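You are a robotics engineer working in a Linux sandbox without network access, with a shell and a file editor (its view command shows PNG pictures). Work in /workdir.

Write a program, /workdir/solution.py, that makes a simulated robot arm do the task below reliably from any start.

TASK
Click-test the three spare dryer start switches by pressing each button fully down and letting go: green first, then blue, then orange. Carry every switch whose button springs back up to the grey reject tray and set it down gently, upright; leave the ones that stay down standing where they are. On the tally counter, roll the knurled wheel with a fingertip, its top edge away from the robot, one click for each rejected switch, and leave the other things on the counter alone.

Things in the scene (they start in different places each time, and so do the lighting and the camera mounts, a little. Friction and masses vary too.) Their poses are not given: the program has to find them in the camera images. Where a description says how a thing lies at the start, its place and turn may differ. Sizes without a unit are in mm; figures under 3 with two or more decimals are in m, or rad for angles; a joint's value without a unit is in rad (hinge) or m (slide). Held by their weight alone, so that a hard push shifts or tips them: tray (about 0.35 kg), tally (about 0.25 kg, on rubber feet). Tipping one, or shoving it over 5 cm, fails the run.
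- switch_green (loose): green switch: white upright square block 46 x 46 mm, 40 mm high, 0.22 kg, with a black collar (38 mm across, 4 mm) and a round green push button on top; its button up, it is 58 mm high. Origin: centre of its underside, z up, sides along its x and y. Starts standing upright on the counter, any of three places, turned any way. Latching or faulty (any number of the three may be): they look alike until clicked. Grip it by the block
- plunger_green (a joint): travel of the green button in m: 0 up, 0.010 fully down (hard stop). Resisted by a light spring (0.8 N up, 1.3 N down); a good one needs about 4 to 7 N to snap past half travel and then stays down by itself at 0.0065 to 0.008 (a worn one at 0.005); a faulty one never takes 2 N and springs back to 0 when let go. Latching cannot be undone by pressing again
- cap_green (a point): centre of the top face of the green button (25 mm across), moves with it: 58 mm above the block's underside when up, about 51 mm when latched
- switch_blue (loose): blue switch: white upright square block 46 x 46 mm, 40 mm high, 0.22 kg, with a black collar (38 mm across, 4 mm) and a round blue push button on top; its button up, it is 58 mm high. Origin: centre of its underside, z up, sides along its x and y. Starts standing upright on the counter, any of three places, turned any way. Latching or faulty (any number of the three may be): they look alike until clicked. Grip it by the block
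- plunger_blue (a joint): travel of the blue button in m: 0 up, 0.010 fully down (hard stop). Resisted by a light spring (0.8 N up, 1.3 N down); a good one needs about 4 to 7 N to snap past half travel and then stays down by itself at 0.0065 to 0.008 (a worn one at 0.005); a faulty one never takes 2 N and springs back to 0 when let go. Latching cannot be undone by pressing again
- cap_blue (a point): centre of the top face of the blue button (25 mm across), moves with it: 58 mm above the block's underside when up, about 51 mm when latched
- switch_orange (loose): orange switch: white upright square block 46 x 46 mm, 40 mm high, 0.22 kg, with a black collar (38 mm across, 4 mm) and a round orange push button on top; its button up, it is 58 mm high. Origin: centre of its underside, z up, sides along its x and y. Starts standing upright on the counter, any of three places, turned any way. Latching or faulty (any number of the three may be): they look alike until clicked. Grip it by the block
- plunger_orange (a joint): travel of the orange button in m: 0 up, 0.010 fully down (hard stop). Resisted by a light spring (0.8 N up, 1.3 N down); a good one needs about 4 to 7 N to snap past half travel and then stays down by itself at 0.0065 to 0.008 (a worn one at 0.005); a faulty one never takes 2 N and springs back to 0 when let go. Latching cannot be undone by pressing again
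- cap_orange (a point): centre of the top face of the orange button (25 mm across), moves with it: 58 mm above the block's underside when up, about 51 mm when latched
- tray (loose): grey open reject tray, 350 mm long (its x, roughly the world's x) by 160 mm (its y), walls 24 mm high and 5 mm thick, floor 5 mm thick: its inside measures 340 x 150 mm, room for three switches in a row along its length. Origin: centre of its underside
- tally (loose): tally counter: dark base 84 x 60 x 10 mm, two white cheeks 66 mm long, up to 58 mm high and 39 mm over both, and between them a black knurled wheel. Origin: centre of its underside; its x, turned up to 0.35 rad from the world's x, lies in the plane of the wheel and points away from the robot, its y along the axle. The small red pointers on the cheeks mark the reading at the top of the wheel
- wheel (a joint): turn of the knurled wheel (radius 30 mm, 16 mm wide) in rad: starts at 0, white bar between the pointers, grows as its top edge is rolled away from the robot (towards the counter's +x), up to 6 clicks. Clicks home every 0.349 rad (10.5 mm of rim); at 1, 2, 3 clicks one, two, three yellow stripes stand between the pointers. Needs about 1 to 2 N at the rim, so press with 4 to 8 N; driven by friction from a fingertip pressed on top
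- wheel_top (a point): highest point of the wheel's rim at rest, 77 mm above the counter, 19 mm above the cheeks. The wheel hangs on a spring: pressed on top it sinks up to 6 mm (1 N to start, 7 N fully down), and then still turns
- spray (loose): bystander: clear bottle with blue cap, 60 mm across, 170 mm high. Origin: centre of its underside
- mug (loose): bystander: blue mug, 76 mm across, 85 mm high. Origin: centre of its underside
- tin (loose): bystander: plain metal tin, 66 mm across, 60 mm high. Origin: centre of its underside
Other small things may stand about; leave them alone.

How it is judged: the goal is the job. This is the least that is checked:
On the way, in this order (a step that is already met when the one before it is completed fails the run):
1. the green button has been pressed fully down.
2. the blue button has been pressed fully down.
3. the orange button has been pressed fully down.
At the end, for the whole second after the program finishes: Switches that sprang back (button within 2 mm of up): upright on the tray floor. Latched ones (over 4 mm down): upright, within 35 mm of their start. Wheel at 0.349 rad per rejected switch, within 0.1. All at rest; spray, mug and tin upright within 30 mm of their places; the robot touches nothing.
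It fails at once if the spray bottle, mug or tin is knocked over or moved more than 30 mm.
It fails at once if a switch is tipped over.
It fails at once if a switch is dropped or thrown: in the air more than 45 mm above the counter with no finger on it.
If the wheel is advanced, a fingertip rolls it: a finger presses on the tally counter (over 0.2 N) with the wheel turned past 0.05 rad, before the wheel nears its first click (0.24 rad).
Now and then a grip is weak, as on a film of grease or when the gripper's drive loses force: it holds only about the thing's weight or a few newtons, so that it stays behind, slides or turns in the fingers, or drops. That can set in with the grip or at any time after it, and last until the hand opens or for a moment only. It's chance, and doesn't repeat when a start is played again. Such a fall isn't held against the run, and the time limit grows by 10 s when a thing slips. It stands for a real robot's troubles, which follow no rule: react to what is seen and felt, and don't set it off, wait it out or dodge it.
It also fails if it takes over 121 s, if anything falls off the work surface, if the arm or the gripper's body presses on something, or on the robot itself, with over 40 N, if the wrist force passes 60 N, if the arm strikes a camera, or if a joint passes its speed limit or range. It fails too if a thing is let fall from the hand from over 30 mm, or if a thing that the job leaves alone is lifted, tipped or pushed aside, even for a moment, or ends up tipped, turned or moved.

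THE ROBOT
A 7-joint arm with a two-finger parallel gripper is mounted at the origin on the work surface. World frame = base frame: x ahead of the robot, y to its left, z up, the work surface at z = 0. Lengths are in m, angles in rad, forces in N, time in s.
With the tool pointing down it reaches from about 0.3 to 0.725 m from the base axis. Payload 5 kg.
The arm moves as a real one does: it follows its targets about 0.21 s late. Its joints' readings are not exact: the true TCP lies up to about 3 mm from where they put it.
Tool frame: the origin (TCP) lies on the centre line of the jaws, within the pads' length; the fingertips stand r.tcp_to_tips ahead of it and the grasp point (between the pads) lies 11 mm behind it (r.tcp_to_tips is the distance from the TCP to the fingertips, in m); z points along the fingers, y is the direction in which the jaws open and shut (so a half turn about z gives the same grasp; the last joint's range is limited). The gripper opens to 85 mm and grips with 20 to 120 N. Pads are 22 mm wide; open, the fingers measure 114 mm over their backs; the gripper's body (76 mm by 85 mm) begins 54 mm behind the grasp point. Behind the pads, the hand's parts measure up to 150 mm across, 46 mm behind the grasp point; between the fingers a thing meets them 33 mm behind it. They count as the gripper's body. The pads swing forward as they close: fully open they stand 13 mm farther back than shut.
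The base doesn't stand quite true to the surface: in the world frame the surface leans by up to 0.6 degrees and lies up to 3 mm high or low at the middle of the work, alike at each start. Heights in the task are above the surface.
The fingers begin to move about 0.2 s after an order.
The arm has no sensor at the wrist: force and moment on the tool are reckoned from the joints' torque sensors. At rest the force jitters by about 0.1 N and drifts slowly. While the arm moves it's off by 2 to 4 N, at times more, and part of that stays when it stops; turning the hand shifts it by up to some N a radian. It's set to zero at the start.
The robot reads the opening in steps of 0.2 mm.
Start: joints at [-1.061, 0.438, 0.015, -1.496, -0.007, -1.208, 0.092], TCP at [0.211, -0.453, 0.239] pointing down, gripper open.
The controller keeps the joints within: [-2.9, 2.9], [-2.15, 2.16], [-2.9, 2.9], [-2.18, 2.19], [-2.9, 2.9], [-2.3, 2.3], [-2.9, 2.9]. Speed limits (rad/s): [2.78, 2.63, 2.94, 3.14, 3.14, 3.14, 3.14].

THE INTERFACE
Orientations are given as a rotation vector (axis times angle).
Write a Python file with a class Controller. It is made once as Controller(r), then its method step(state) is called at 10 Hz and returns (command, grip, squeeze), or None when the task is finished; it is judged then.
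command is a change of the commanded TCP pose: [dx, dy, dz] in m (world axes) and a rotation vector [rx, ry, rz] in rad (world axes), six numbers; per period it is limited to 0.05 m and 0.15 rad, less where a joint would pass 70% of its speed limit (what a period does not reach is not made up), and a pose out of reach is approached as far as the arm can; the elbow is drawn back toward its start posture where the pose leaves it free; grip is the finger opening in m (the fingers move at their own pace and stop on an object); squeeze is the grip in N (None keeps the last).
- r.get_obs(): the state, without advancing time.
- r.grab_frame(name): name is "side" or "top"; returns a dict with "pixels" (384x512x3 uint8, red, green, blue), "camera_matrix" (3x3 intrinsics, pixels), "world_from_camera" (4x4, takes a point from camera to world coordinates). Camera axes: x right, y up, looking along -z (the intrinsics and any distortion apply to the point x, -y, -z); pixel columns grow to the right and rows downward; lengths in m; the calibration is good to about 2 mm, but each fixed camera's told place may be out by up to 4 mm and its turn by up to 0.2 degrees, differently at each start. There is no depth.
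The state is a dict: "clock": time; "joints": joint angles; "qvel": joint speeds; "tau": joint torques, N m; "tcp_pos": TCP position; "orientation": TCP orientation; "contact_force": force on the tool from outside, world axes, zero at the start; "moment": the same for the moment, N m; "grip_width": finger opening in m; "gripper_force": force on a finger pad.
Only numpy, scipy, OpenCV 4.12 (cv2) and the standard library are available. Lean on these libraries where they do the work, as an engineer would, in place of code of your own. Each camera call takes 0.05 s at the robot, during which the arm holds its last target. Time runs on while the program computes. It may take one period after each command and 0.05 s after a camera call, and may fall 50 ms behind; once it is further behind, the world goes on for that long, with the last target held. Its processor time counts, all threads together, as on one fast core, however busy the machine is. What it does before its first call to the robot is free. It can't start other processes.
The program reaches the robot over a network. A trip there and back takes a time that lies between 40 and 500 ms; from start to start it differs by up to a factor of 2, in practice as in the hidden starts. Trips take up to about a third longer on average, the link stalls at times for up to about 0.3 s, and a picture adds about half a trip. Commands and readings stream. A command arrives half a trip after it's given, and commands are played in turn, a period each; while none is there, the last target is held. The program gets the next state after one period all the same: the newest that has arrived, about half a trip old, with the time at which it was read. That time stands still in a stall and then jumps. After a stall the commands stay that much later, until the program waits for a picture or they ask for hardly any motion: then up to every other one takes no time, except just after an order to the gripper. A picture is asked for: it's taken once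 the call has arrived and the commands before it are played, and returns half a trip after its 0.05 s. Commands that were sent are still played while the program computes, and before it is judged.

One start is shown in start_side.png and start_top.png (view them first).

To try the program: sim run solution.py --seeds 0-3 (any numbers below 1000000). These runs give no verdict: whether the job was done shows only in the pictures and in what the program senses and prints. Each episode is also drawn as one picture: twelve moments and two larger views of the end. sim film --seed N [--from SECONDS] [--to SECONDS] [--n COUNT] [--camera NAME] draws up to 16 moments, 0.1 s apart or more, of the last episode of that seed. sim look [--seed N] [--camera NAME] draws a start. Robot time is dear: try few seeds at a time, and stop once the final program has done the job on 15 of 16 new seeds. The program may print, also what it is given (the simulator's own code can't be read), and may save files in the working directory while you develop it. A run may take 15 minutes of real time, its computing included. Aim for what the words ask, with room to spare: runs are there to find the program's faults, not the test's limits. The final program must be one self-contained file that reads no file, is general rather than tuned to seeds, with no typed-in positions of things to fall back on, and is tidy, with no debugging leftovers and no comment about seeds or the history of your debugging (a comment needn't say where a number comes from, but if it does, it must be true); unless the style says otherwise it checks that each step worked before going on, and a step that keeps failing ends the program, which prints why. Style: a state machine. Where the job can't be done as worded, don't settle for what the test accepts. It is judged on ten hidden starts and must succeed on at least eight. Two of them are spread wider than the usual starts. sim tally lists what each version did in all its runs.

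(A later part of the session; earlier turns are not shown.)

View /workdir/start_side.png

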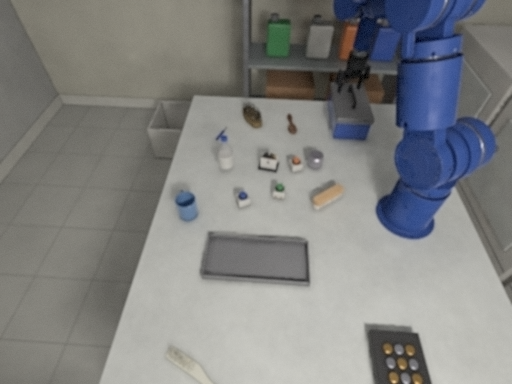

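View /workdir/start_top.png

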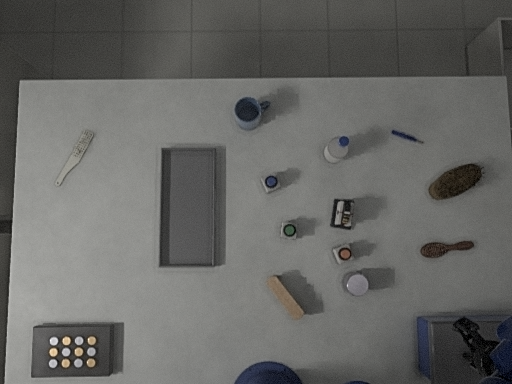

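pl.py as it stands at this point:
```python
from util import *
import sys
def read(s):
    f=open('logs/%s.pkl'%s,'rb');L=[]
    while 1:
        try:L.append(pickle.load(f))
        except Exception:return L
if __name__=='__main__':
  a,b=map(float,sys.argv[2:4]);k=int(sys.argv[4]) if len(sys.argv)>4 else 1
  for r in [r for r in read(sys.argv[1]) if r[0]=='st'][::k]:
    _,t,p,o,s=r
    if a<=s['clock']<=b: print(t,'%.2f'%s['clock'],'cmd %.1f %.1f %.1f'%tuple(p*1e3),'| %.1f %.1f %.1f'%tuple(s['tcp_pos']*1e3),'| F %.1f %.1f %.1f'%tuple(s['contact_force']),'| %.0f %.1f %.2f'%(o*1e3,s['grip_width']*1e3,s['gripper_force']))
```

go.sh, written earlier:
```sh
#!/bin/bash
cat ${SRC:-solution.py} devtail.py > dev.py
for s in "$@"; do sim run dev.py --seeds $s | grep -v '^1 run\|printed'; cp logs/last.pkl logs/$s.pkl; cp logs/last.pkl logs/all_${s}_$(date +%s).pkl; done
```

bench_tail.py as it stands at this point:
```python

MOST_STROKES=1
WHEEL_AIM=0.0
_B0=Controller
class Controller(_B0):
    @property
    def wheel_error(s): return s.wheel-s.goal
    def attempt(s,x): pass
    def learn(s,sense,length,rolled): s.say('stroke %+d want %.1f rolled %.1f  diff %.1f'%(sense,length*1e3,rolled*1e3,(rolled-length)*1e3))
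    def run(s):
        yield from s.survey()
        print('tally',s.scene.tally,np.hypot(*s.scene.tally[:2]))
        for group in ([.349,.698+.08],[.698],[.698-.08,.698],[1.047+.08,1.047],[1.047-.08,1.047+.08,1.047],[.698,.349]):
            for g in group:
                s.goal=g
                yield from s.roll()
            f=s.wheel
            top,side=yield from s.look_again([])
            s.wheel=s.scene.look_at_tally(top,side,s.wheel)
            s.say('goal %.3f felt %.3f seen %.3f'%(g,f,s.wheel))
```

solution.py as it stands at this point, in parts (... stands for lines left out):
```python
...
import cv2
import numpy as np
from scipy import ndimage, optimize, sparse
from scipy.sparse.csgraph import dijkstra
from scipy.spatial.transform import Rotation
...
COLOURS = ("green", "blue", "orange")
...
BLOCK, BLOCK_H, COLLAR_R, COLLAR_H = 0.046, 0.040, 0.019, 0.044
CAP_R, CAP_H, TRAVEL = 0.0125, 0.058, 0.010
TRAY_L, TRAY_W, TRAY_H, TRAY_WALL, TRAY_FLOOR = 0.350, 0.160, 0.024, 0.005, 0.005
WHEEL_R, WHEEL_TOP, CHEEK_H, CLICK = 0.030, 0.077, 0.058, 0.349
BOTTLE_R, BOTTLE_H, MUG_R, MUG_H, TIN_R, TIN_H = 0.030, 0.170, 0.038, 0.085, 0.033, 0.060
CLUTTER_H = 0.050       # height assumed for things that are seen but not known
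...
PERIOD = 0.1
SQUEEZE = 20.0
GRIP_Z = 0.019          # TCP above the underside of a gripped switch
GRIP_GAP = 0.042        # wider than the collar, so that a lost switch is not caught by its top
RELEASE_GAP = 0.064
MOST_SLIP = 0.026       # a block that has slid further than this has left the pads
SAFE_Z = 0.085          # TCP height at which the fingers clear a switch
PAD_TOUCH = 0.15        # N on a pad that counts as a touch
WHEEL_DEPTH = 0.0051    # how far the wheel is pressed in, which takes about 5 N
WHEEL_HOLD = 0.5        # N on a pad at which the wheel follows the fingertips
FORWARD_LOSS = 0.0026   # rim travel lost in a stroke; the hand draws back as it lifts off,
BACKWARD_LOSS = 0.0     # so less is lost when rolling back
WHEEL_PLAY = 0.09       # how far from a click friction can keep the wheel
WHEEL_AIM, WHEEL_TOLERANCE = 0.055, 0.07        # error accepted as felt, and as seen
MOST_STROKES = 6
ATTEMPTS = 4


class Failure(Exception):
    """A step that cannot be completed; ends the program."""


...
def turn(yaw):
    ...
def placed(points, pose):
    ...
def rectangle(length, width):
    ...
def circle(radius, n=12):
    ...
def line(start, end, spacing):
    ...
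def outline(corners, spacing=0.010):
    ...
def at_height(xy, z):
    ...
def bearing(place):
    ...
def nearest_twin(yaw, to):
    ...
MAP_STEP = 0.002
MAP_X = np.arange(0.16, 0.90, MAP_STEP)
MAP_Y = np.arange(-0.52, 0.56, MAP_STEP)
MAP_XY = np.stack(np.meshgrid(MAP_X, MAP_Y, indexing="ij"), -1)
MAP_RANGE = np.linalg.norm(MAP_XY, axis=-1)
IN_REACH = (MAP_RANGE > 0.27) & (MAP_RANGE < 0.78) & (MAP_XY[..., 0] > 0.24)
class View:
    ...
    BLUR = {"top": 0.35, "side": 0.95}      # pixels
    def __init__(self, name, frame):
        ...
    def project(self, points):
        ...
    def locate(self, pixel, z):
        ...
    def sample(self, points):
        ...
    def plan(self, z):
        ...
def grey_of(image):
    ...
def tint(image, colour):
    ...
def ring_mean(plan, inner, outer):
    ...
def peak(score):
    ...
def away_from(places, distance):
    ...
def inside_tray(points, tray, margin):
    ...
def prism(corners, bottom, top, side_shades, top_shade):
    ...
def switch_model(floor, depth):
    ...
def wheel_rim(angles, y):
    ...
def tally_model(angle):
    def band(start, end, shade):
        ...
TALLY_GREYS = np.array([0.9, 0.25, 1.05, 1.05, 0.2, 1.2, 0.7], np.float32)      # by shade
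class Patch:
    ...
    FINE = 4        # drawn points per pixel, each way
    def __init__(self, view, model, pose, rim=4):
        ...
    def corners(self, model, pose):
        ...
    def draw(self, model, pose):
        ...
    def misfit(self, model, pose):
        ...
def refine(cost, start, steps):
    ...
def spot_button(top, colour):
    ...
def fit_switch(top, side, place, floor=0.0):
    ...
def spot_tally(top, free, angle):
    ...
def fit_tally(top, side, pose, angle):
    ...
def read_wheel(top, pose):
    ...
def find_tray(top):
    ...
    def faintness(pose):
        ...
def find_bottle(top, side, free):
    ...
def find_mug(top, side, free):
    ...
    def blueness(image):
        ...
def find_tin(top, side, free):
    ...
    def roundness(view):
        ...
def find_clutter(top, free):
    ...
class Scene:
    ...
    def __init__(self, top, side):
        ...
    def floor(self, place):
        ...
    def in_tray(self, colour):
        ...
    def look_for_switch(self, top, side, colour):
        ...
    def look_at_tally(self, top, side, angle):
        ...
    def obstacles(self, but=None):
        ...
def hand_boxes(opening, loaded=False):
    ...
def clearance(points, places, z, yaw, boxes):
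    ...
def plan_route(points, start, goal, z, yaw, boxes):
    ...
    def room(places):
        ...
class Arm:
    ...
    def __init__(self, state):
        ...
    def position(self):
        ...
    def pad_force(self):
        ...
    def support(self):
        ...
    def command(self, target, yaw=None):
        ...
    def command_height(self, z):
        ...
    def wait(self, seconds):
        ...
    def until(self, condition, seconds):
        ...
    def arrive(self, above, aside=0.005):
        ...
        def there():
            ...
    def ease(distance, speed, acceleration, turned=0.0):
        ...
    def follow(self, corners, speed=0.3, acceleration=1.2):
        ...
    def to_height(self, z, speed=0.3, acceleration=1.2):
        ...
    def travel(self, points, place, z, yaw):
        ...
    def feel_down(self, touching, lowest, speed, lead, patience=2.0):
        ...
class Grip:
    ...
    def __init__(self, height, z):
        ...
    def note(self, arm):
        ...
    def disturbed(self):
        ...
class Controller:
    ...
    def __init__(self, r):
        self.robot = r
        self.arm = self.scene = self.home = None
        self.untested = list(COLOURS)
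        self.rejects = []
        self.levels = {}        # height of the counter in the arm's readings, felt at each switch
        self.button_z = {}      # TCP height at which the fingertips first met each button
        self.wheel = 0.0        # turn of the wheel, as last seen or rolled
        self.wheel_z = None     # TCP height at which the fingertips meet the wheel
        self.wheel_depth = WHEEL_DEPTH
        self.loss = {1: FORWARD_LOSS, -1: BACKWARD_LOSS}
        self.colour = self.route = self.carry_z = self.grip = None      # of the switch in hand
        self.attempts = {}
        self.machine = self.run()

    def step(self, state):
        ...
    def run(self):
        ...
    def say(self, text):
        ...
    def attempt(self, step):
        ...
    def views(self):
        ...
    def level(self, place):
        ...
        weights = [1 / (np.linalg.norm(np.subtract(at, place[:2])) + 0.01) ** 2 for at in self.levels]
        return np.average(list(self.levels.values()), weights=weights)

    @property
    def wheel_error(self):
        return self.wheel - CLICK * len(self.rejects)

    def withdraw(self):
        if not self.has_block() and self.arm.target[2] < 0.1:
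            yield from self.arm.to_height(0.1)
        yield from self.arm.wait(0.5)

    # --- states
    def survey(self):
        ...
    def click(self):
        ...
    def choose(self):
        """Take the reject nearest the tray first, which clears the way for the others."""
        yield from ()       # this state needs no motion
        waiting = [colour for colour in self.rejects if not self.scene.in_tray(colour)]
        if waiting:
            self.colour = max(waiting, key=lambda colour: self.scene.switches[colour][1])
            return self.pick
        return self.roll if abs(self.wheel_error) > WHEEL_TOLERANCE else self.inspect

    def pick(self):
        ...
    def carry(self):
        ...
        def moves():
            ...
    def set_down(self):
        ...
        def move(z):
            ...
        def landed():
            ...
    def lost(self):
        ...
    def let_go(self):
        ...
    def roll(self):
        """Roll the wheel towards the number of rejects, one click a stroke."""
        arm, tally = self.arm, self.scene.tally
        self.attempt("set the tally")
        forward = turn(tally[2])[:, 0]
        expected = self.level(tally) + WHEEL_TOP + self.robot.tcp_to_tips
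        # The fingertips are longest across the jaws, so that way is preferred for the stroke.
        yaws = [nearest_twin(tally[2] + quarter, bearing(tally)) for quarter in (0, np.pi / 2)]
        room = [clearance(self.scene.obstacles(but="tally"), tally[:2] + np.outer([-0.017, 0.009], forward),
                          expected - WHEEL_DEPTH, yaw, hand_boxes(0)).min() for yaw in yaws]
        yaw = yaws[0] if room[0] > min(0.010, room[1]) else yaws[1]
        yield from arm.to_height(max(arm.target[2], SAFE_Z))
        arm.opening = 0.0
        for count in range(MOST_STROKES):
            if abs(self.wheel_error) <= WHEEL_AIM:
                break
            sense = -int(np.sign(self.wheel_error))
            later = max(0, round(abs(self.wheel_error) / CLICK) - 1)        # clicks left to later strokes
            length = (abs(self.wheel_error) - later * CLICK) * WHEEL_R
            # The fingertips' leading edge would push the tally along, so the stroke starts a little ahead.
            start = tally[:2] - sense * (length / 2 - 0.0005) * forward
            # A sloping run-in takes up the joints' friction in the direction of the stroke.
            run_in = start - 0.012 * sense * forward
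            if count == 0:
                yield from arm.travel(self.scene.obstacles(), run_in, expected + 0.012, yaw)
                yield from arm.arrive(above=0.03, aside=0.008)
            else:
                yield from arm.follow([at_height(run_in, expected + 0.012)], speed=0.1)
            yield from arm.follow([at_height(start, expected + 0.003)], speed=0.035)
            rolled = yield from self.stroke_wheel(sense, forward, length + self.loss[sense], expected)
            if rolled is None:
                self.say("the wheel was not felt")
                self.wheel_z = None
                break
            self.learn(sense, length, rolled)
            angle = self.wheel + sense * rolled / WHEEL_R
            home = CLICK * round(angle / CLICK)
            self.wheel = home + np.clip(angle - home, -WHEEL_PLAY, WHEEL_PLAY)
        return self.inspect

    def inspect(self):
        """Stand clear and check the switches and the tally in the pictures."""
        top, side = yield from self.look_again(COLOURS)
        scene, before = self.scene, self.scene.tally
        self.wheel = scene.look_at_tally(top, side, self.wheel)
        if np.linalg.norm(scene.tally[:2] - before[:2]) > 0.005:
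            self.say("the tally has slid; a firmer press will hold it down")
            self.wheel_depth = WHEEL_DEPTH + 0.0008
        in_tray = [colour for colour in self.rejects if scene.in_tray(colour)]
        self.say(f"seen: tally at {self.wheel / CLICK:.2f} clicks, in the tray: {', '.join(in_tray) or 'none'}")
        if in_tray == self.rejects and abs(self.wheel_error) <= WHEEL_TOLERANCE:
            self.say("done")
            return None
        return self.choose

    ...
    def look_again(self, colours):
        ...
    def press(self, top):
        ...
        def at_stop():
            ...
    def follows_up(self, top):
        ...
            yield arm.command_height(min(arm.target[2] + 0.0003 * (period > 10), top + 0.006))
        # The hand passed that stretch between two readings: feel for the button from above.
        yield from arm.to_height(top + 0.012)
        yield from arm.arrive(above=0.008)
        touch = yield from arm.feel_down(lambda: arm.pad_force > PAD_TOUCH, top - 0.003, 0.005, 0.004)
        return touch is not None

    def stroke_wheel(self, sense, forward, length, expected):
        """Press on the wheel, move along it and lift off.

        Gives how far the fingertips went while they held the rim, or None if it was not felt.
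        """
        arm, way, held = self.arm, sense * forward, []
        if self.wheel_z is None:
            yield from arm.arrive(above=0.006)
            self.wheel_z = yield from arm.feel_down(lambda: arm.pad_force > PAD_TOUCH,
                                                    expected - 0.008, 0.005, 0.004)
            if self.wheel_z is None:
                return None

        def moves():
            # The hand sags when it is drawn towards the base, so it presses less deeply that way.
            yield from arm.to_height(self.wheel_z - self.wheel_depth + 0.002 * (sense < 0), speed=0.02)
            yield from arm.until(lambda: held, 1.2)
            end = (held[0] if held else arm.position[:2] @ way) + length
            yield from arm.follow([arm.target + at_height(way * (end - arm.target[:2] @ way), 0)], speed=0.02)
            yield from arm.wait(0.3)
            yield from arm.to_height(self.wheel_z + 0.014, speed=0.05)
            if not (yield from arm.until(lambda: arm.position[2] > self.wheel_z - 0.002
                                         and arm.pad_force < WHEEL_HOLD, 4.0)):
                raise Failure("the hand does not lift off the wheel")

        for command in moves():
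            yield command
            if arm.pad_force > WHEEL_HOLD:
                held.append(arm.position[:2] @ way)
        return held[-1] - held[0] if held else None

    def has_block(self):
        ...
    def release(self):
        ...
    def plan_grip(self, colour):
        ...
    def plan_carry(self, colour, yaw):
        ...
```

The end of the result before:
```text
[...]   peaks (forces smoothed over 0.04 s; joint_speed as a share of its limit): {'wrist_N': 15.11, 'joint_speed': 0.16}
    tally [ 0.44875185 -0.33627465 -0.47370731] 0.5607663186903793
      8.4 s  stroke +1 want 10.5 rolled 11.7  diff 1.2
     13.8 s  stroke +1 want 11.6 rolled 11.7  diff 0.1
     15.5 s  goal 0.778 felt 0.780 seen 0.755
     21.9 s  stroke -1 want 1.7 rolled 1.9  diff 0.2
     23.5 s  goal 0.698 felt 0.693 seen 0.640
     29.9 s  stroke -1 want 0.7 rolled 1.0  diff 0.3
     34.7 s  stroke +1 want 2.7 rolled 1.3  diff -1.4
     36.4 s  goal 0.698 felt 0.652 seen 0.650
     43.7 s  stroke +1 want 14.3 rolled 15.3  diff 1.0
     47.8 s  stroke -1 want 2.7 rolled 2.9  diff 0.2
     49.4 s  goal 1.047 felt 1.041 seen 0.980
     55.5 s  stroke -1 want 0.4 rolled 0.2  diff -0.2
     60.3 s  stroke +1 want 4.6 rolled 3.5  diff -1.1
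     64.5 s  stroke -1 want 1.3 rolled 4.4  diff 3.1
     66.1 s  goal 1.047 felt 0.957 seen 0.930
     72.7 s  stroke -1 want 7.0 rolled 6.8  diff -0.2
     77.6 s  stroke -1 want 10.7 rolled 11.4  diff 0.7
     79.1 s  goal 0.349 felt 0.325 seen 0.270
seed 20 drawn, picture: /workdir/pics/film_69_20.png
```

```bash
cd /workdir && python3 pl.py 205 20.8 24.6; python3 pl.py 205 48.5 51.9;  python3 pl.py 20 19 22.3
```

```text
roll 20.86 cmd 609.6 -316.8 93.5 | 615.3 -317.1 108.1 | F 0.7 1.3 1.3 | 0 0.0 0.00
roll 20.94 cmd 607.1 -316.3 91.5 | 616.8 -317.7 104.5 | F 1.0 1.2 0.5 | 0 0.0 0.00
roll 20.96 cmd 604.8 -315.9 89.8 | 616.7 -317.9 103.8 | F -0.9 0.6 0.3 | 0 0.0 0.00
roll 21.08 cmd 603.1 -315.5 88.5 | 614.4 -319.8 99.7 | F 0.2 -1.0 1.8 | 0 0.0 0.00
roll 21.25 cmd 602.5 -315.4 88.0 | 614.3 -318.8 98.1 | F 0.5 -0.4 1.0 | 0 0.0 0.00
roll 21.35 cmd 602.5 -315.4 87.3 | 613.4 -317.9 96.4 | F 2.1 1.0 1.5 | 0 0.0 0.00
roll 21.45 cmd 602.5 -315.4 85.8 | 611.6 -317.4 94.0 | F -0.0 0.1 0.1 | 0 0.0 0.00
roll 21.51 cmd 602.5 -315.4 83.9 | 610.4 -317.1 92.2 | F 0.7 0.6 0.2 | 0 0.0 0.00
roll 21.62 cmd 602.5 -315.4 82.3 | 607.0 -316.1 88.0 | F 2.1 -0.4 1.3 | 0 0.0 0.00
roll 21.73 cmd 602.5 -315.4 81.6 | 604.8 -315.8 87.2 | F 0.7 0.0 1.2 | 0 0.0 0.00
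roll 21.86 cmd 602.5 -315.4 81.6 | 603.5 -316.0 88.7 | F 0.1 0.4 0.7 | 0 0.0 0.00
roll 21.89 cmd 602.5 -315.4 81.6 | 603.4 -316.0 88.9 | F 0.2 -0.5 1.2 | 0 0.0 0.00
roll 21.99 cmd 602.5 -315.4 81.6 | 603.1 -316.0 89.0 | F 0.8 -0.7 1.7 | 0 0.0 0.00
roll 22.16 cmd 602.5 -315.4 81.6 | 603.4 -316.0 88.2 | F 1.9 -1.0 0.6 | 0 0.0 0.00
roll 22.25 cmd 602.5 -315.4 81.6 | 603.6 -316.2 87.9 | F 1.7 -0.8 0.9 | 0 0.0 0.00
roll 22.31 cmd 602.5 -315.4 81.6 | 603.8 -316.3 87.8 | F 1.5 0.2 0.1 | 0 0.0 0.00
roll 22.41 cmd 602.5 -315.4 81.6 | 604.0 -316.5 87.5 | F 1.2 -0.1 0.6 | 0 0.0 0.00
roll 22.54 cmd 602.5 -315.4 81.6 | 603.4 -316.2 85.2 | F 0.7 1.2 -0.1 | 0 0.0 0.00
roll 22.66 cmd 601.4 -315.2 81.6 | 602.6 -315.8 83.0 | F 0.7 0.6 2.6 | 0 -0.0 0.97
roll 22.75 cmd 600.4 -315.0 81.6 | 602.2 -315.7 82.3 | F 0.7 -0.1 4.0 | 0 -0.0 1.28
roll 22.85 cmd 600.4 -315.0 81.6 | 601.9 -315.7 82.0 | F 0.5 -0.7 3.3 | 0 -0.0 1.37
roll 22.96 cmd 600.4 -315.0 81.6 | 601.8 -315.5 81.9 | F 1.1 -0.6 3.8 | 0 0.0 1.45
roll 23.07 cmd 600.4 -315.0 81.6 | 601.5 -315.4 81.6 | F 1.7 -0.1 4.8 | 0 0.0 1.59
roll 23.15 cmd 600.4 -315.0 82.9 | 601.3 -315.3 81.4 | F 1.9 -1.2 4.8 | 0 0.0 1.71
roll 23.22 cmd 600.4 -315.0 86.1 | 601.3 -315.2 81.3 | F 2.0 -1.4 4.7 | 0 0.0 1.75
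roll 23.22 cmd 600.4 -315.0 90.2 | 601.3 -315.2 81.3 | F 2.0 -1.4 4.7 | 0 0.0 1.75
roll 23.47 cmd 600.4 -315.0 94.3 | 602.0 -315.7 81.3 | F 0.8 0.7 5.3 | 0 -0.0 1.69
roll 23.57 cmd 600.4 -315.0 97.5 | 601.8 -315.7 81.1 | F 0.8 -0.5 5.4 | 0 -0.0 1.84
roll 23.58 cmd 600.4 -315.0 98.7 | 601.6 -315.6 81.0 | F 0.4 -0.7 5.8 | 0 -0.0 1.90
roll 23.68 cmd 600.4 -315.0 98.7 | 600.6 -315.3 80.4 | F -0.2 -1.2 6.3 | 0 -0.0 2.18
roll 23.81 cmd 600.4 -315.0 98.7 | 600.3 -315.3 80.3 | F -0.6 -2.2 5.4 | 0 0.0 2.21
roll 23.92 cmd 600.4 -315.0 98.7 | 600.7 -315.2 81.5 | F -1.1 -1.1 4.3 | 0 0.0 1.50
look_again 24.07 cmd 600.4 -315.0 102.1 | 599.1 -314.0 86.7 | F 0.3 1.0 -0.3 | 0 0.0 0.00
look_again 24.17 cmd 600.4 -315.0 109.4 | 599.5 -314.5 91.9 | F 0.4 0.1 0.9 | 0 0.0 0.00
look_again 24.27 cmd 600.4 -315.0 116.7 | 600.5 -315.4 96.3 | F -0.3 -0.7 0.0 | 0 0.0 0.00
look_again 24.36 cmd 600.4 -315.0 120.0 | 600.6 -315.5 98.1 | F 0.0 0.9 0.2 | 0 0.0 0.00
look_again 24.44 cmd 596.8 -318.0 122.4 | 600.6 -315.2 98.5 | F 1.1 0.0 0.2 | 0 0.0 0.00
look_again 24.54 cmd 586.4 -326.5 128.9 | 600.5 -314.8 98.9 | F 1.3 0.4 0.2 | 0 0.0 0.00
roll 48.50 cmd 604.7 -315.8 89.8 | 614.8 -317.1 111.3 | F -0.1 -0.1 0.8 | 0 0.0 0.00
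roll 48.62 cmd 603.0 -315.4 88.5 | 616.1 -316.1 102.9 | F 0.1 -0.1 2.8 | 0 0.0 0.00
roll 48.72 cmd 602.3 -315.2 88.0 | 615.4 -315.0 98.7 | F -0.4 1.3 2.5 | 0 0.0 0.00
roll 48.82 cmd 602.3 -315.2 87.3 | 614.6 -315.1 96.4 | F 0.6 0.1 1.9 | 0 0.0 0.00
roll 48.88 cmd 602.3 -315.2 85.8 | 612.8 -316.2 94.5 | F 0.0 -0.5 1.2 | 0 0.0 0.00
roll 49.02 cmd 602.3 -315.2 83.9 | 607.6 -317.0 89.0 | F 0.5 0.7 0.9 | 0 0.0 0.00
roll 49.12 cmd 602.3 -315.2 82.3 | 605.5 -316.0 87.5 | F 0.6 0.2 1.8 | 0 0.0 0.00
roll 49.22 cmd 602.3 -315.2 81.6 | 604.3 -315.7 88.2 | F 1.1 1.3 1.4 | 0 0.0 0.00
roll 49.26 cmd 602.3 -315.2 81.6 | 604.0 -315.7 88.7 | F 1.2 0.9 1.3 | 0 0.0 0.00
roll 49.36 cmd 602.3 -315.2 81.6 | 603.3 -315.8 89.3 | F 1.2 1.4 1.6 | 0 0.0 0.00
roll 49.50 cmd 602.3 -315.2 81.6 | 603.0 -315.8 88.4 | F 1.7 -0.1 1.6 | 0 0.0 0.00
roll 49.58 cmd 602.3 -315.2 81.6 | 603.1 -315.8 88.0 | F 0.8 -0.3 1.9 | 0 0.0 0.00
roll 49.67 cmd 602.3 -315.2 81.6 | 603.3 -316.1 87.5 | F 0.9 -1.0 1.8 | 0 0.0 0.00
roll 49.83 cmd 602.3 -315.2 81.6 | 603.5 -316.5 86.9 | F -0.2 0.4 1.6 | 0 0.0 0.00
roll 49.90 cmd 602.3 -315.2 81.6 | 603.6 -316.7 86.8 | F 0.5 0.1 1.8 | 0 0.0 0.00
roll 50.00 cmd 602.3 -315.2 81.6 | 603.3 -316.6 85.6 | F 0.1 -0.2 2.3 | 0 0.0 0.00
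roll 50.10 cmd 601.3 -315.0 81.6 | 602.7 -316.4 83.7 | F 0.7 0.2 2.2 | 0 0.0 0.60
roll 50.17 cmd 600.3 -314.8 81.6 | 602.5 -316.2 82.9 | F 0.5 0.2 4.1 | 0 0.0 0.97
roll 50.17 cmd 600.3 -314.8 81.6 | 602.5 -316.2 82.9 | F 0.5 0.2 4.1 | 0 0.0 0.97
roll 50.41 cmd 600.3 -314.8 81.6 | 602.4 -315.9 82.5 | F 0.8 -1.3 3.6 | 0 -0.0 1.17
roll 50.51 cmd 600.3 -314.8 81.6 | 602.5 -315.5 82.4 | F 0.9 -1.1 3.6 | 0 0.0 1.30
roll 50.62 cmd 600.3 -314.8 82.9 | 602.4 -315.5 82.2 | F 0.6 -0.8 3.3 | 0 0.0 1.36
roll 50.70 cmd 600.3 -314.8 86.1 | 602.4 -315.5 82.2 | F 0.5 -1.0 3.3 | 0 0.0 1.35
roll 50.80 cmd 600.3 -314.8 90.2 | 602.2 -315.7 81.8 | F 1.6 -1.6 4.7 | 0 0.0 1.63
roll 50.86 cmd 600.3 -314.8 94.3 | 601.5 -315.2 80.9 | F 0.1 -3.1 5.5 | 0 0.0 2.10
roll 51.02 cmd 600.3 -314.8 97.5 | 599.6 -315.1 79.4 | F 0.5 -2.5 6.6 | 0 0.0 2.69
roll 51.09 cmd 600.3 -314.8 98.7 | 599.5 -315.0 79.3 | F 1.0 -2.1 7.1 | 0 0.0 2.74
roll 51.19 cmd 600.3 -314.8 98.7 | 599.5 -314.9 79.3 | F 1.1 -2.1 6.9 | 0 0.0 2.76
roll 51.33 cmd 600.3 -314.8 98.7 | 599.6 -314.8 79.5 | F 0.4 -1.9 6.7 | 0 0.0 2.63
roll 51.41 cmd 600.3 -314.8 98.7 | 599.6 -314.8 80.7 | F 1.1 -1.5 4.6 | 0 0.0 1.94
look_again 51.51 cmd 600.3 -314.8 102.1 | 597.4 -313.9 84.8 | F -0.3 0.3 0.4 | 0 0.0 0.00
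look_again 51.61 cmd 600.3 -314.8 109.4 | 598.2 -315.0 91.4 | F 0.1 -0.7 1.5 | 0 0.0 0.00
look_again 51.72 cmd 600.3 -314.8 116.7 | 599.5 -316.1 96.8 | F 2.0 1.1 2.0 | 0 0.0 0.00
look_again 51.80 cmd 600.3 -314.8 120.0 | 599.6 -316.4 98.4 | F 0.9 -0.2 1.0 | 0 0.0 0.00
look_again 51.88 cmd 596.6 -317.9 122.4 | 599.3 -316.3 98.7 | F 1.5 -0.2 0.8 | 0 0.0 0.00
roll 19.18 cmd 449.2 -336.7 88.0 | 459.0 -343.2 97.2 | F -1.0 -0.3 0.4 | 0 0.0 0.00
roll 19.27 cmd 449.2 -336.7 87.5 | 457.5 -342.0 95.4 | F -1.4 0.6 1.2 | 0 0.0 0.00
roll 19.37 cmd 449.2 -336.7 86.1 | 455.7 -340.5 93.3 | F -0.8 -0.8 0.4 | 0 0.0 0.00
roll 19.46 cmd 449.2 -336.7 84.3 | 453.6 -339.2 91.1 | F -3.6 -0.6 0.7 | 0 0.0 0.00
roll 19.56 cmd 449.2 -336.7 82.6 | 451.3 -338.1 88.8 | F -1.9 -0.1 1.4 | 0 0.0 0.00
roll 19.68 cmd 449.2 -336.7 81.2 | 449.3 -337.0 87.0 | F -1.3 -1.6 0.7 | 0 0.0 0.00
roll 19.77 cmd 449.2 -336.7 80.7 | 448.8 -336.7 86.3 | F -0.8 -0.3 -0.0 | 0 0.0 0.00
roll 19.87 cmd 449.2 -336.7 80.7 | 448.9 -336.7 86.1 | F -1.6 -0.2 0.4 | 0 0.0 0.00
roll 19.97 cmd 449.2 -336.7 80.7 | 449.2 -336.9 85.9 | F -1.3 0.0 0.5 | 0 0.0 0.00
roll 20.07 cmd 449.2 -336.7 80.7 | 449.6 -337.2 85.7 | F -2.2 0.3 1.1 | 0 0.0 0.00
roll 20.16 cmd 449.2 -336.7 80.7 | 450.0 -337.5 85.6 | F -3.0 0.4 1.5 | 0 0.0 0.00
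roll 20.24 cmd 449.2 -336.7 80.7 | 450.3 -337.8 85.5 | F -3.2 0.5 0.8 | 0 0.0 0.00
roll 20.38 cmd 449.2 -336.7 80.7 | 450.6 -338.0 85.3 | F -2.5 -0.1 1.0 | 0 0.0 0.00
roll 20.44 cmd 449.2 -336.7 80.7 | 450.3 -337.8 84.5 | F -2.1 -0.7 1.4 | 0 0.0 0.00
roll 20.53 cmd 448.8 -336.5 80.7 | 449.7 -337.4 82.9 | F -1.4 -1.6 2.8 | 0 -0.0 0.63
roll 20.67 cmd 448.3 -336.3 80.7 | 449.0 -337.0 81.4 | F -2.4 -1.7 4.0 | 0 -0.0 1.27
roll 20.73 cmd 448.3 -336.3 80.7 | 448.8 -336.9 81.2 | F -2.4 -2.5 3.5 | 0 -0.0 1.37
roll 20.84 cmd 448.3 -336.3 80.7 | 448.7 -336.8 81.1 | F -2.5 -2.2 3.2 | 0 -0.0 1.42
roll 20.94 cmd 448.3 -336.3 80.7 | 448.5 -336.7 80.9 | F -2.3 -2.1 3.5 | 0 -0.0 1.48
roll 21.05 cmd 448.3 -336.3 81.9 | 448.3 -336.6 80.8 | F -2.6 -1.9 3.4 | 0 -0.0 1.54
roll 21.17 cmd 448.3 -336.3 85.1 | 448.2 -336.4 80.8 | F -2.1 -1.8 3.6 | 0 -0.0 1.53
roll 21.26 cmd 448.3 -336.3 89.2 | 448.0 -336.4 80.8 | F -2.0 -1.8 3.1 | 0 -0.0 1.51
roll 21.36 cmd 448.3 -336.3 93.3 | 448.5 -336.6 80.9 | F -2.9 -1.6 3.2 | 0 -0.0 1.49
roll 21.47 cmd 448.3 -336.3 96.5 | 448.4 -336.6 80.9 | F -3.2 -1.7 3.2 | 0 -0.0 1.48
roll 21.54 cmd 448.3 -336.3 97.8 | 448.4 -336.5 80.9 | F -3.1 -1.7 3.1 | 0 -0.0 1.47
roll 21.65 cmd 448.3 -336.3 97.8 | 448.3 -336.5 81.0 | F -3.6 -2.0 2.9 | 0 -0.0 1.46
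roll 21.77 cmd 448.3 -336.3 97.8 | 448.1 -336.3 81.1 | F -3.2 -1.8 3.0 | 0 -0.0 1.36
look_again 21.87 cmd 448.3 -336.3 101.2 | 447.3 -335.6 83.4 | F -2.6 0.1 0.9 | 0 -0.0 0.06
look_again 21.97 cmd 448.3 -336.3 108.9 | 447.9 -335.8 88.6 | F -2.2 -0.5 -1.1 | 0 0.0 0.00
look_again 22.07 cmd 448.3 -336.3 116.5 | 448.8 -336.3 94.0 | F -1.9 -0.3 1.0 | 0 0.0 0.00
look_again 22.17 cmd 448.3 -336.3 120.0 | 449.2 -336.5 97.1 | F -2.4 -0.5 1.8 | 0 0.0 0.00
look_again 22.26 cmd 444.1 -339.9 124.6 | 449.2 -336.3 97.8 | F -2.6 0.4 0.1 | 0 0.0 0.00
```

```bash
cd /workdir && python3 - <<'E'
s=open('solution.py').read()
s=s.replace('''FORWARD_LOSS = 0.0026   # rim travel lost in a stroke; the hand draws back as it lifts off,
BACKWARD_LOSS = 0.0     # so less is lost when rolling back
WHEEL_PLAY = 0.09       # how far from a click friction can keep the wheel
WHEEL_AIM, WHEEL_TOLERANCE = 0.055, 0.07        # error accepted as felt, and as seen
MOST_STROKES = 6
''','''DRAW_BACK = 0.0023      # the hand draws towards the base as it lifts off, and the rim with it
UNFELT = 0.0017         # rim travel of a backward stroke that falls between the readings
WHEEL_PLAY = 0.09       # how far from a click friction can keep the wheel
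WHEEL_AIM = 0.055       # error of the wheel that is accepted as felt,
WHEEL_TOLERANCE = 0.07  # as seen,
LATE_TOLERANCE = 0.1    # and as seen when it is too LATE for another stroke
LATE = 105.0
MOST_STROKES = 6
''')
s=s.replace('''        self.loss = {1: FORWARD_LOSS, -1: BACKWARD_LOSS}
''','')
s=s.replace('''            self.learn(sense, length, rolled)
''','')
s=s.replace("length + self.loss[sense], expected)","length, expected)")
s=s.replace('''        """Press on the wheel, move along it and lift off.

        Gives how far the fingertips went while they held the rim, or None if it was not felt.
''','''        """Press on the wheel, roll its rim by about `length` and lift off.

        Gives how far the fingertips went while they held the rim, or None if it was not felt.
''')
s=s.replace("end = (held[0] if held else arm.position[:2] @ way) + length","end = (held[0] if held else arm.position[:2] @ way) + length + sense * DRAW_BACK")
s=s.replace("return held[-1] - held[0] if held else None","return held[-1] - held[0] + UNFELT * (sense < 0) if held else None")
s=s.replace("return self.roll if abs(self.wheel_error) > WHEEL_TOLERANCE else self.inspect","return self.inspect if self.tally_is_set() else self.roll")
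s=s.replace("abs(self.wheel_error) <= WHEEL_TOLERANCE:","self.tally_is_set():")
s=s.replace('''    def withdraw(self):''','''    def tally_is_set(self):
        return abs(self.wheel_error) <= (LATE_TOLERANCE if self.arm.state["clock"] > LATE else WHEEL_TOLERANCE)

    def withdraw(self):''')
s=s.replace('"""Roll the wheel towards the number of rejects, one click a stroke."""','"""Roll the wheel to the number of rejects, a click a stroke, keeping count of its turn by feel."""')
open('solution.py','w').write(s)
open('bench_tail.py','w').write('''
_B0=Controller
class Controller(_B0):
    @property
    def wheel_error(s): return s.wheel-s.goal
    def attempt(s,x): pass
    def stroke_wheel(s,sense,f,length,e):
        rolled=yield from super().stroke_wheel(sense,f,length,e)
        s.say('stroke %+d want %.1f rolled %.1f  diff %.1f'%(sense,length*1e3,rolled*1e3,(rolled-length)*1e3))
        return rolled
    def run(s):
        yield from s.survey()
        print('tally',s.scene.tally,np.hypot(*s.scene.tally[:2]))
        for g in (.349+.09,.349,.698-.09,.698,1.047+.09,1.047,.698):
            s.goal=g
            yield from s.roll()
            f=s.wheel
            top,side=yield from s.look_again([])
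            s.wheel=s.scene.look_at_tally(top,side,s.wheel)
            s.say('goal %.3f felt %.3f seen %.3f'%(g,f,s.wheel))
''')
E
awk 'length>112{print FILENAME":"FNR": "length}' solution.py
cat solution.py bench_tail.py > bench.py; SRC=bench.py ./go.sh 205 103 12
```

```text
seed 205: ran (70.55 s, 1.01 s of it while the program computed)
  peaks (forces smoothed over 0.04 s; joint_speed as a share of its limit): {'wrist_N': 13.02, 'joint_speed': 0.16}
    tally [ 0.6014317  -0.31332931 -0.19985286] 0.6781558455334494
      9.5 s  stroke +1 want 13.2 rolled 13.6  diff 0.4
     11.6 s  goal 0.439 felt 0.439 seen 0.405
     18.6 s  stroke -1 want 1.7 rolled 0.2  diff -1.5
     20.7 s  goal 0.349 felt 0.398 seen 0.380
     28.1 s  stroke +1 want 6.8 rolled 7.4  diff 0.6
     30.2 s  goal 0.608 felt 0.627 seen 0.620
     37.1 s  stroke +1 want 2.3 rolled 3.9  diff 1.6
     39.2 s  goal 0.698 felt 0.750 seen 0.750
     46.6 s  stroke +1 want 11.6 rolled 13.1  diff 1.5
     48.7 s  goal 1.137 felt 1.137 seen 1.115
     55.9 s  stroke -1 want 2.0 rolled 0.6  diff -1.5
     58.0 s  goal 1.047 felt 1.096 seen 1.100
     65.8 s  stroke -1 want 12.1 rolled 10.5  diff -1.6
     67.8 s  goal 0.698 felt 0.750 seen 0.730
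seed 205 drawn, picture: /workdir/pics/film_70_205.png
seed 103: ran (65.69 s, 1.03 s of it while the program computed)
  peaks (forces smoothed over 0.04 s; joint_speed as a share of its limit): {'wrist_N': 5.57, 'joint_speed': 0.19}
    tally [ 0.39908625 -0.25687298 -0.27430817] 0.4746088504366366
      8.4 s  stroke +1 want 13.2 rolled 13.4  diff 0.2
     10.1 s  goal 0.439 felt 0.439 seen 0.440
     16.2 s  stroke -1 want 2.7 rolled 1.2  diff -1.5
     17.9 s  goal 0.349 felt 0.400 seen 0.405
     24.6 s  stroke +1 want 6.1 rolled 6.6  diff 0.5
     26.3 s  goal 0.608 felt 0.624 seen 0.635
     32.7 s  stroke +1 want 1.9 rolled 2.3  diff 0.4
     34.4 s  goal 0.698 felt 0.710 seen 0.730
     41.7 s  stroke +1 want 12.2 rolled 12.7  diff 0.5
     43.4 s  goal 1.137 felt 1.137 seen 1.125
     49.6 s  stroke -1 want 2.3 rolled 0.5  diff -1.9
     53.0 s  stroke -1 want 1.9 rolled 1.9  diff 0.1
     54.7 s  goal 1.047 felt 1.045 seen 1.060
     61.3 s  stroke -1 want 10.9 rolled 11.1  diff 0.3
     63.0 s  goal 0.698 felt 0.688 seen 0.720
seed 103 drawn, picture: /workdir/pics/film_71_103.png
seed 12: ran (75.53 s, 1.07 s of it while the program computed)
  peaks (forces smoothed over 0.04 s; joint_speed as a share of its limit): {'wrist_N': 18.25, 'joint_speed': 0.17}
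    tally [ 0.66941705 -0.18000615  0.31633475] 0.6931965102058819
      8.4 s  stroke +1 want 13.2 rolled 14.6  diff 1.4
     10.9 s  goal 0.439 felt 0.439 seen 0.520
     17.4 s  stroke -1 want 5.1 rolled 4.5  diff -0.7
     19.9 s  goal 0.349 felt 0.371 seen 0.380
     26.4 s  stroke +1 want 6.8 rolled 7.6  diff 0.8
     28.9 s  goal 0.608 felt 0.634 seen 0.630
     35.3 s  stroke +1 want 2.0 rolled 4.0  diff 1.9
     38.8 s  stroke -1 want 1.9 rolled 1.3  diff -0.6
     41.4 s  goal 0.698 felt 0.718 seen 0.655
     48.6 s  stroke +1 want 14.5 rolled 15.6  diff 1.2
     51.1 s  goal 1.137 felt 1.137 seen 1.115
     57.7 s  stroke -1 want 2.0 rolled -0.0  diff -2.0
     61.0 s  stroke -1 want 2.0 rolled 0.7  diff -1.4
     63.5 s  goal 1.047 felt 1.093 seen 1.070
     70.6 s  stroke -1 want 11.2 rolled 11.6  diff 0.4
     73.1 s  goal 0.698 felt 0.684 seen 0.670
seed 12 drawn, picture: /workdir/pics/film_72_12.png
```

```bash
cd /workdir && python3 - <<'E'
s=open('solution.py').read()
s=s.replace('''DRAW_BACK = 0.0023      # the hand draws towards the base as it lifts off, and the rim with it
''','''FORWARD_LOSS = 0.0022   # the hand draws towards the base as it lifts off, and takes the rim along,
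BACKWARD_GAIN = 0.0014  # which shortens a forward stroke and lengthens a backward one
''')
s=s.replace('''            end = (held[0] if held else arm.position[:2] @ way) + length + sense * DRAW_BACK
''','''            begin = held[0] if held else arm.position[:2] @ way
            end = begin + length + (FORWARD_LOSS if sense > 0 else -BACKWARD_GAIN)
''')
open('solution.py','w').write(s)
E
sed -n 24,48p solution.py; sed -n '/def roll/,/def look_again/p;/def stroke_wheel/,/def has_block/p' solution.py; sim run solution.py --seeds 205
```

```text
# The hand and its use.
PERIOD = 0.1
SQUEEZE = 20.0
GRIP_Z = 0.019          # TCP above the underside of a gripped switch
GRIP_GAP = 0.042        # wider than the collar, so that a lost switch is not caught by its top
RELEASE_GAP = 0.064
MOST_SLIP = 0.026       # a block that has slid further than this has left the pads
SAFE_Z = 0.085          # TCP height at which the fingers clear a switch
PAD_TOUCH = 0.15        # N on a pad that counts as a touch
WHEEL_DEPTH = 0.0051    # how far the wheel is pressed in, which takes about 5 N
WHEEL_HOLD = 0.5        # N on a pad at which the wheel follows the fingertips
FORWARD_LOSS = 0.0022   # the hand draws towards the base as it lifts off, and takes the rim along,
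BACKWARD_GAIN = 0.0014  # which shortens a forward stroke and lengthens a backward one
UNFELT = 0.0017         # rim travel of a backward stroke that falls between the readings
WHEEL_PLAY = 0.09       # how far from a click friction can keep the wheel
WHEEL_AIM = 0.055       # error of the wheel that is accepted as felt,
WHEEL_TOLERANCE = 0.07  # as seen,
LATE_TOLERANCE = 0.1    # and as seen when it is too LATE for another stroke
LATE = 105.0
MOST_STROKES = 6
ATTEMPTS = 4


class Failure(Exception):
    """A step that cannot be completed; ends the program."""
    def roll(self):
        """Roll the wheel to the number of rejects, a click a stroke, keeping count of its turn by feel."""
        arm, tally = self.arm, self.scene.tally
        self.attempt("set the tally")
        forward = turn(tally[2])[:, 0]
        expected = self.level(tally) + WHEEL_TOP + self.robot.tcp_to_tips
        # The fingertips are longest across the jaws, so that way is preferred for the stroke.
        yaws = [nearest_twin(tally[2] + quarter, bearing(tally)) for quarter in (0, np.pi / 2)]
        room = [clearance(self.scene.obstacles(but="tally"), tally[:2] + np.outer([-0.017, 0.009], forward),
                          expected - WHEEL_DEPTH, yaw, hand_boxes(0)).min() for yaw in yaws]
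        yaw = yaws[0] if room[0] > min(0.010, room[1]) else yaws[1]
        yield from arm.to_height(max(arm.target[2], SAFE_Z))
        arm.opening = 0.0
        for count in range(MOST_STROKES):
            if abs(self.wheel_error) <= WHEEL_AIM:
                break
            sense = -int(np.sign(self.wheel_error))
            later = max(0, round(abs(self.wheel_error) / CLICK) - 1)        # clicks left to later strokes
            length = (abs(self.wheel_error) - later * CLICK) * WHEEL_R
            # The fingertips' leading edge would push the tally along, so the stroke starts a little ahead.
            start = tally[:2] - sense * (length / 2 - 0.0005) * forward
            # A sloping run-in takes up the joints' friction in the direction of the stroke.
            run_in = start - 0.012 * sense * forward
            if count == 0:
                yield from arm.travel(self.scene.obstacles(), run_in, expected + 0.012, yaw)
                yield from arm.arrive(above=0.03, aside=0.008)
            else:
                yield from arm.follow([at_height(run_in, expected + 0.012)], speed=0.1)
            yield from arm.follow([at_height(start, expected + 0.003)], speed=0.035)
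            rolled = yield from self.stroke_wheel(sense, forward, length, expected)
            if rolled is None:
                self.say("the wheel was not felt")
                self.wheel_z = None
                break
            angle = self.wheel + sense * rolled / WHEEL_R
            home = CLICK * round(angle / CLICK)
            self.wheel = home + np.clip(angle - home, -WHEEL_PLAY, WHEEL_PLAY)
        return self.inspect

    def inspect(self):
        """Stand clear and check the switches and the tally in the pictures."""
        top, side = yield from self.look_again(COLOURS)
        scene, before = self.scene, self.scene.tally
        self.wheel = scene.look_at_tally(top, side, self.wheel)
        if np.linalg.norm(scene.tally[:2] - before[:2]) > 0.005:
            self.say("the tally has slid; a firmer press will hold it down")
            self.wheel_depth = WHEEL_DEPTH + 0.0008
        in_tray = [colour for colour in self.rejects if scene.in_tray(colour)]
        self.say(f"seen: tally at {self.wheel / CLICK:.2f} clicks, in the tray: {', '.join(in_tray) or 'none'}")
        if in_tray == self.rejects and self.tally_is_set():
            self.say("done")
            return None
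        return self.choose

    # --- shared steps

    def look_again(self, colours):
    def stroke_wheel(self, sense, forward, length, expected):
        """Press on the wheel, roll its rim by about `length` and lift off.

        Gives how far the fingertips went while they held the rim, or None if it was not felt.
        """
        arm, way, held = self.arm, sense * forward, []
        if self.wheel_z is None:
            yield from arm.arrive(above=0.006)
            self.wheel_z = yield from arm.feel_down(lambda: arm.pad_force > PAD_TOUCH,
                                                    expected - 0.008, 0.005, 0.004)
            if self.wheel_z is None:
                return None

        def moves():
            # The hand sags when it is drawn towards the base, so it presses less deeply that way.
            yield from arm.to_height(self.wheel_z - self.wheel_depth + 0.002 * (sense < 0), speed=0.02)
            yield from arm.until(lambda: held, 1.2)
            begin = held[0] if held else arm.position[:2] @ way
            end = begin + length + (FORWARD_LOSS if sense > 0 else -BACKWARD_GAIN)
            yield from arm.follow([arm.target + at_height(way * (end - arm.target[:2] @ way), 0)], speed=0.02)
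            yield from arm.wait(0.3)
            yield from arm.to_height(self.wheel_z + 0.014, speed=0.05)
            if not (yield from arm.until(lambda: arm.position[2] > self.wheel_z - 0.002
                                         and arm.pad_force < WHEEL_HOLD, 4.0)):
                raise Failure("the hand does not lift off the wheel")

        for command in moves():
            yield command
            if arm.pad_force > WHEEL_HOLD:
                held.append(arm.position[:2] @ way)
        return held[-1] - held[0] + UNFELT * (sense < 0) if held else None

    def has_block(self):
seed 205: ran (87.94 s, 1.34 s of it while the program computed)
  peaks (forces smoothed over 0.04 s; joint_speed as a share of its limit): {'wrist_N': 16.59, 'joint_speed': 0.38}
  printed:
      9.3 s  green sprang back
     15.4 s  blue sprang back
     23.1 s  orange sprang back
     36.5 s  blue is set down
     50.7 s  green is set down
     65.3 s  orange is set down
     84.8 s  seen: tally at 2.82 clicks, in the tray: green, blue, orange
     84.8 s  done
seed 205 drawn, picture: /workdir/pics/film_73_205.png
1 run
```

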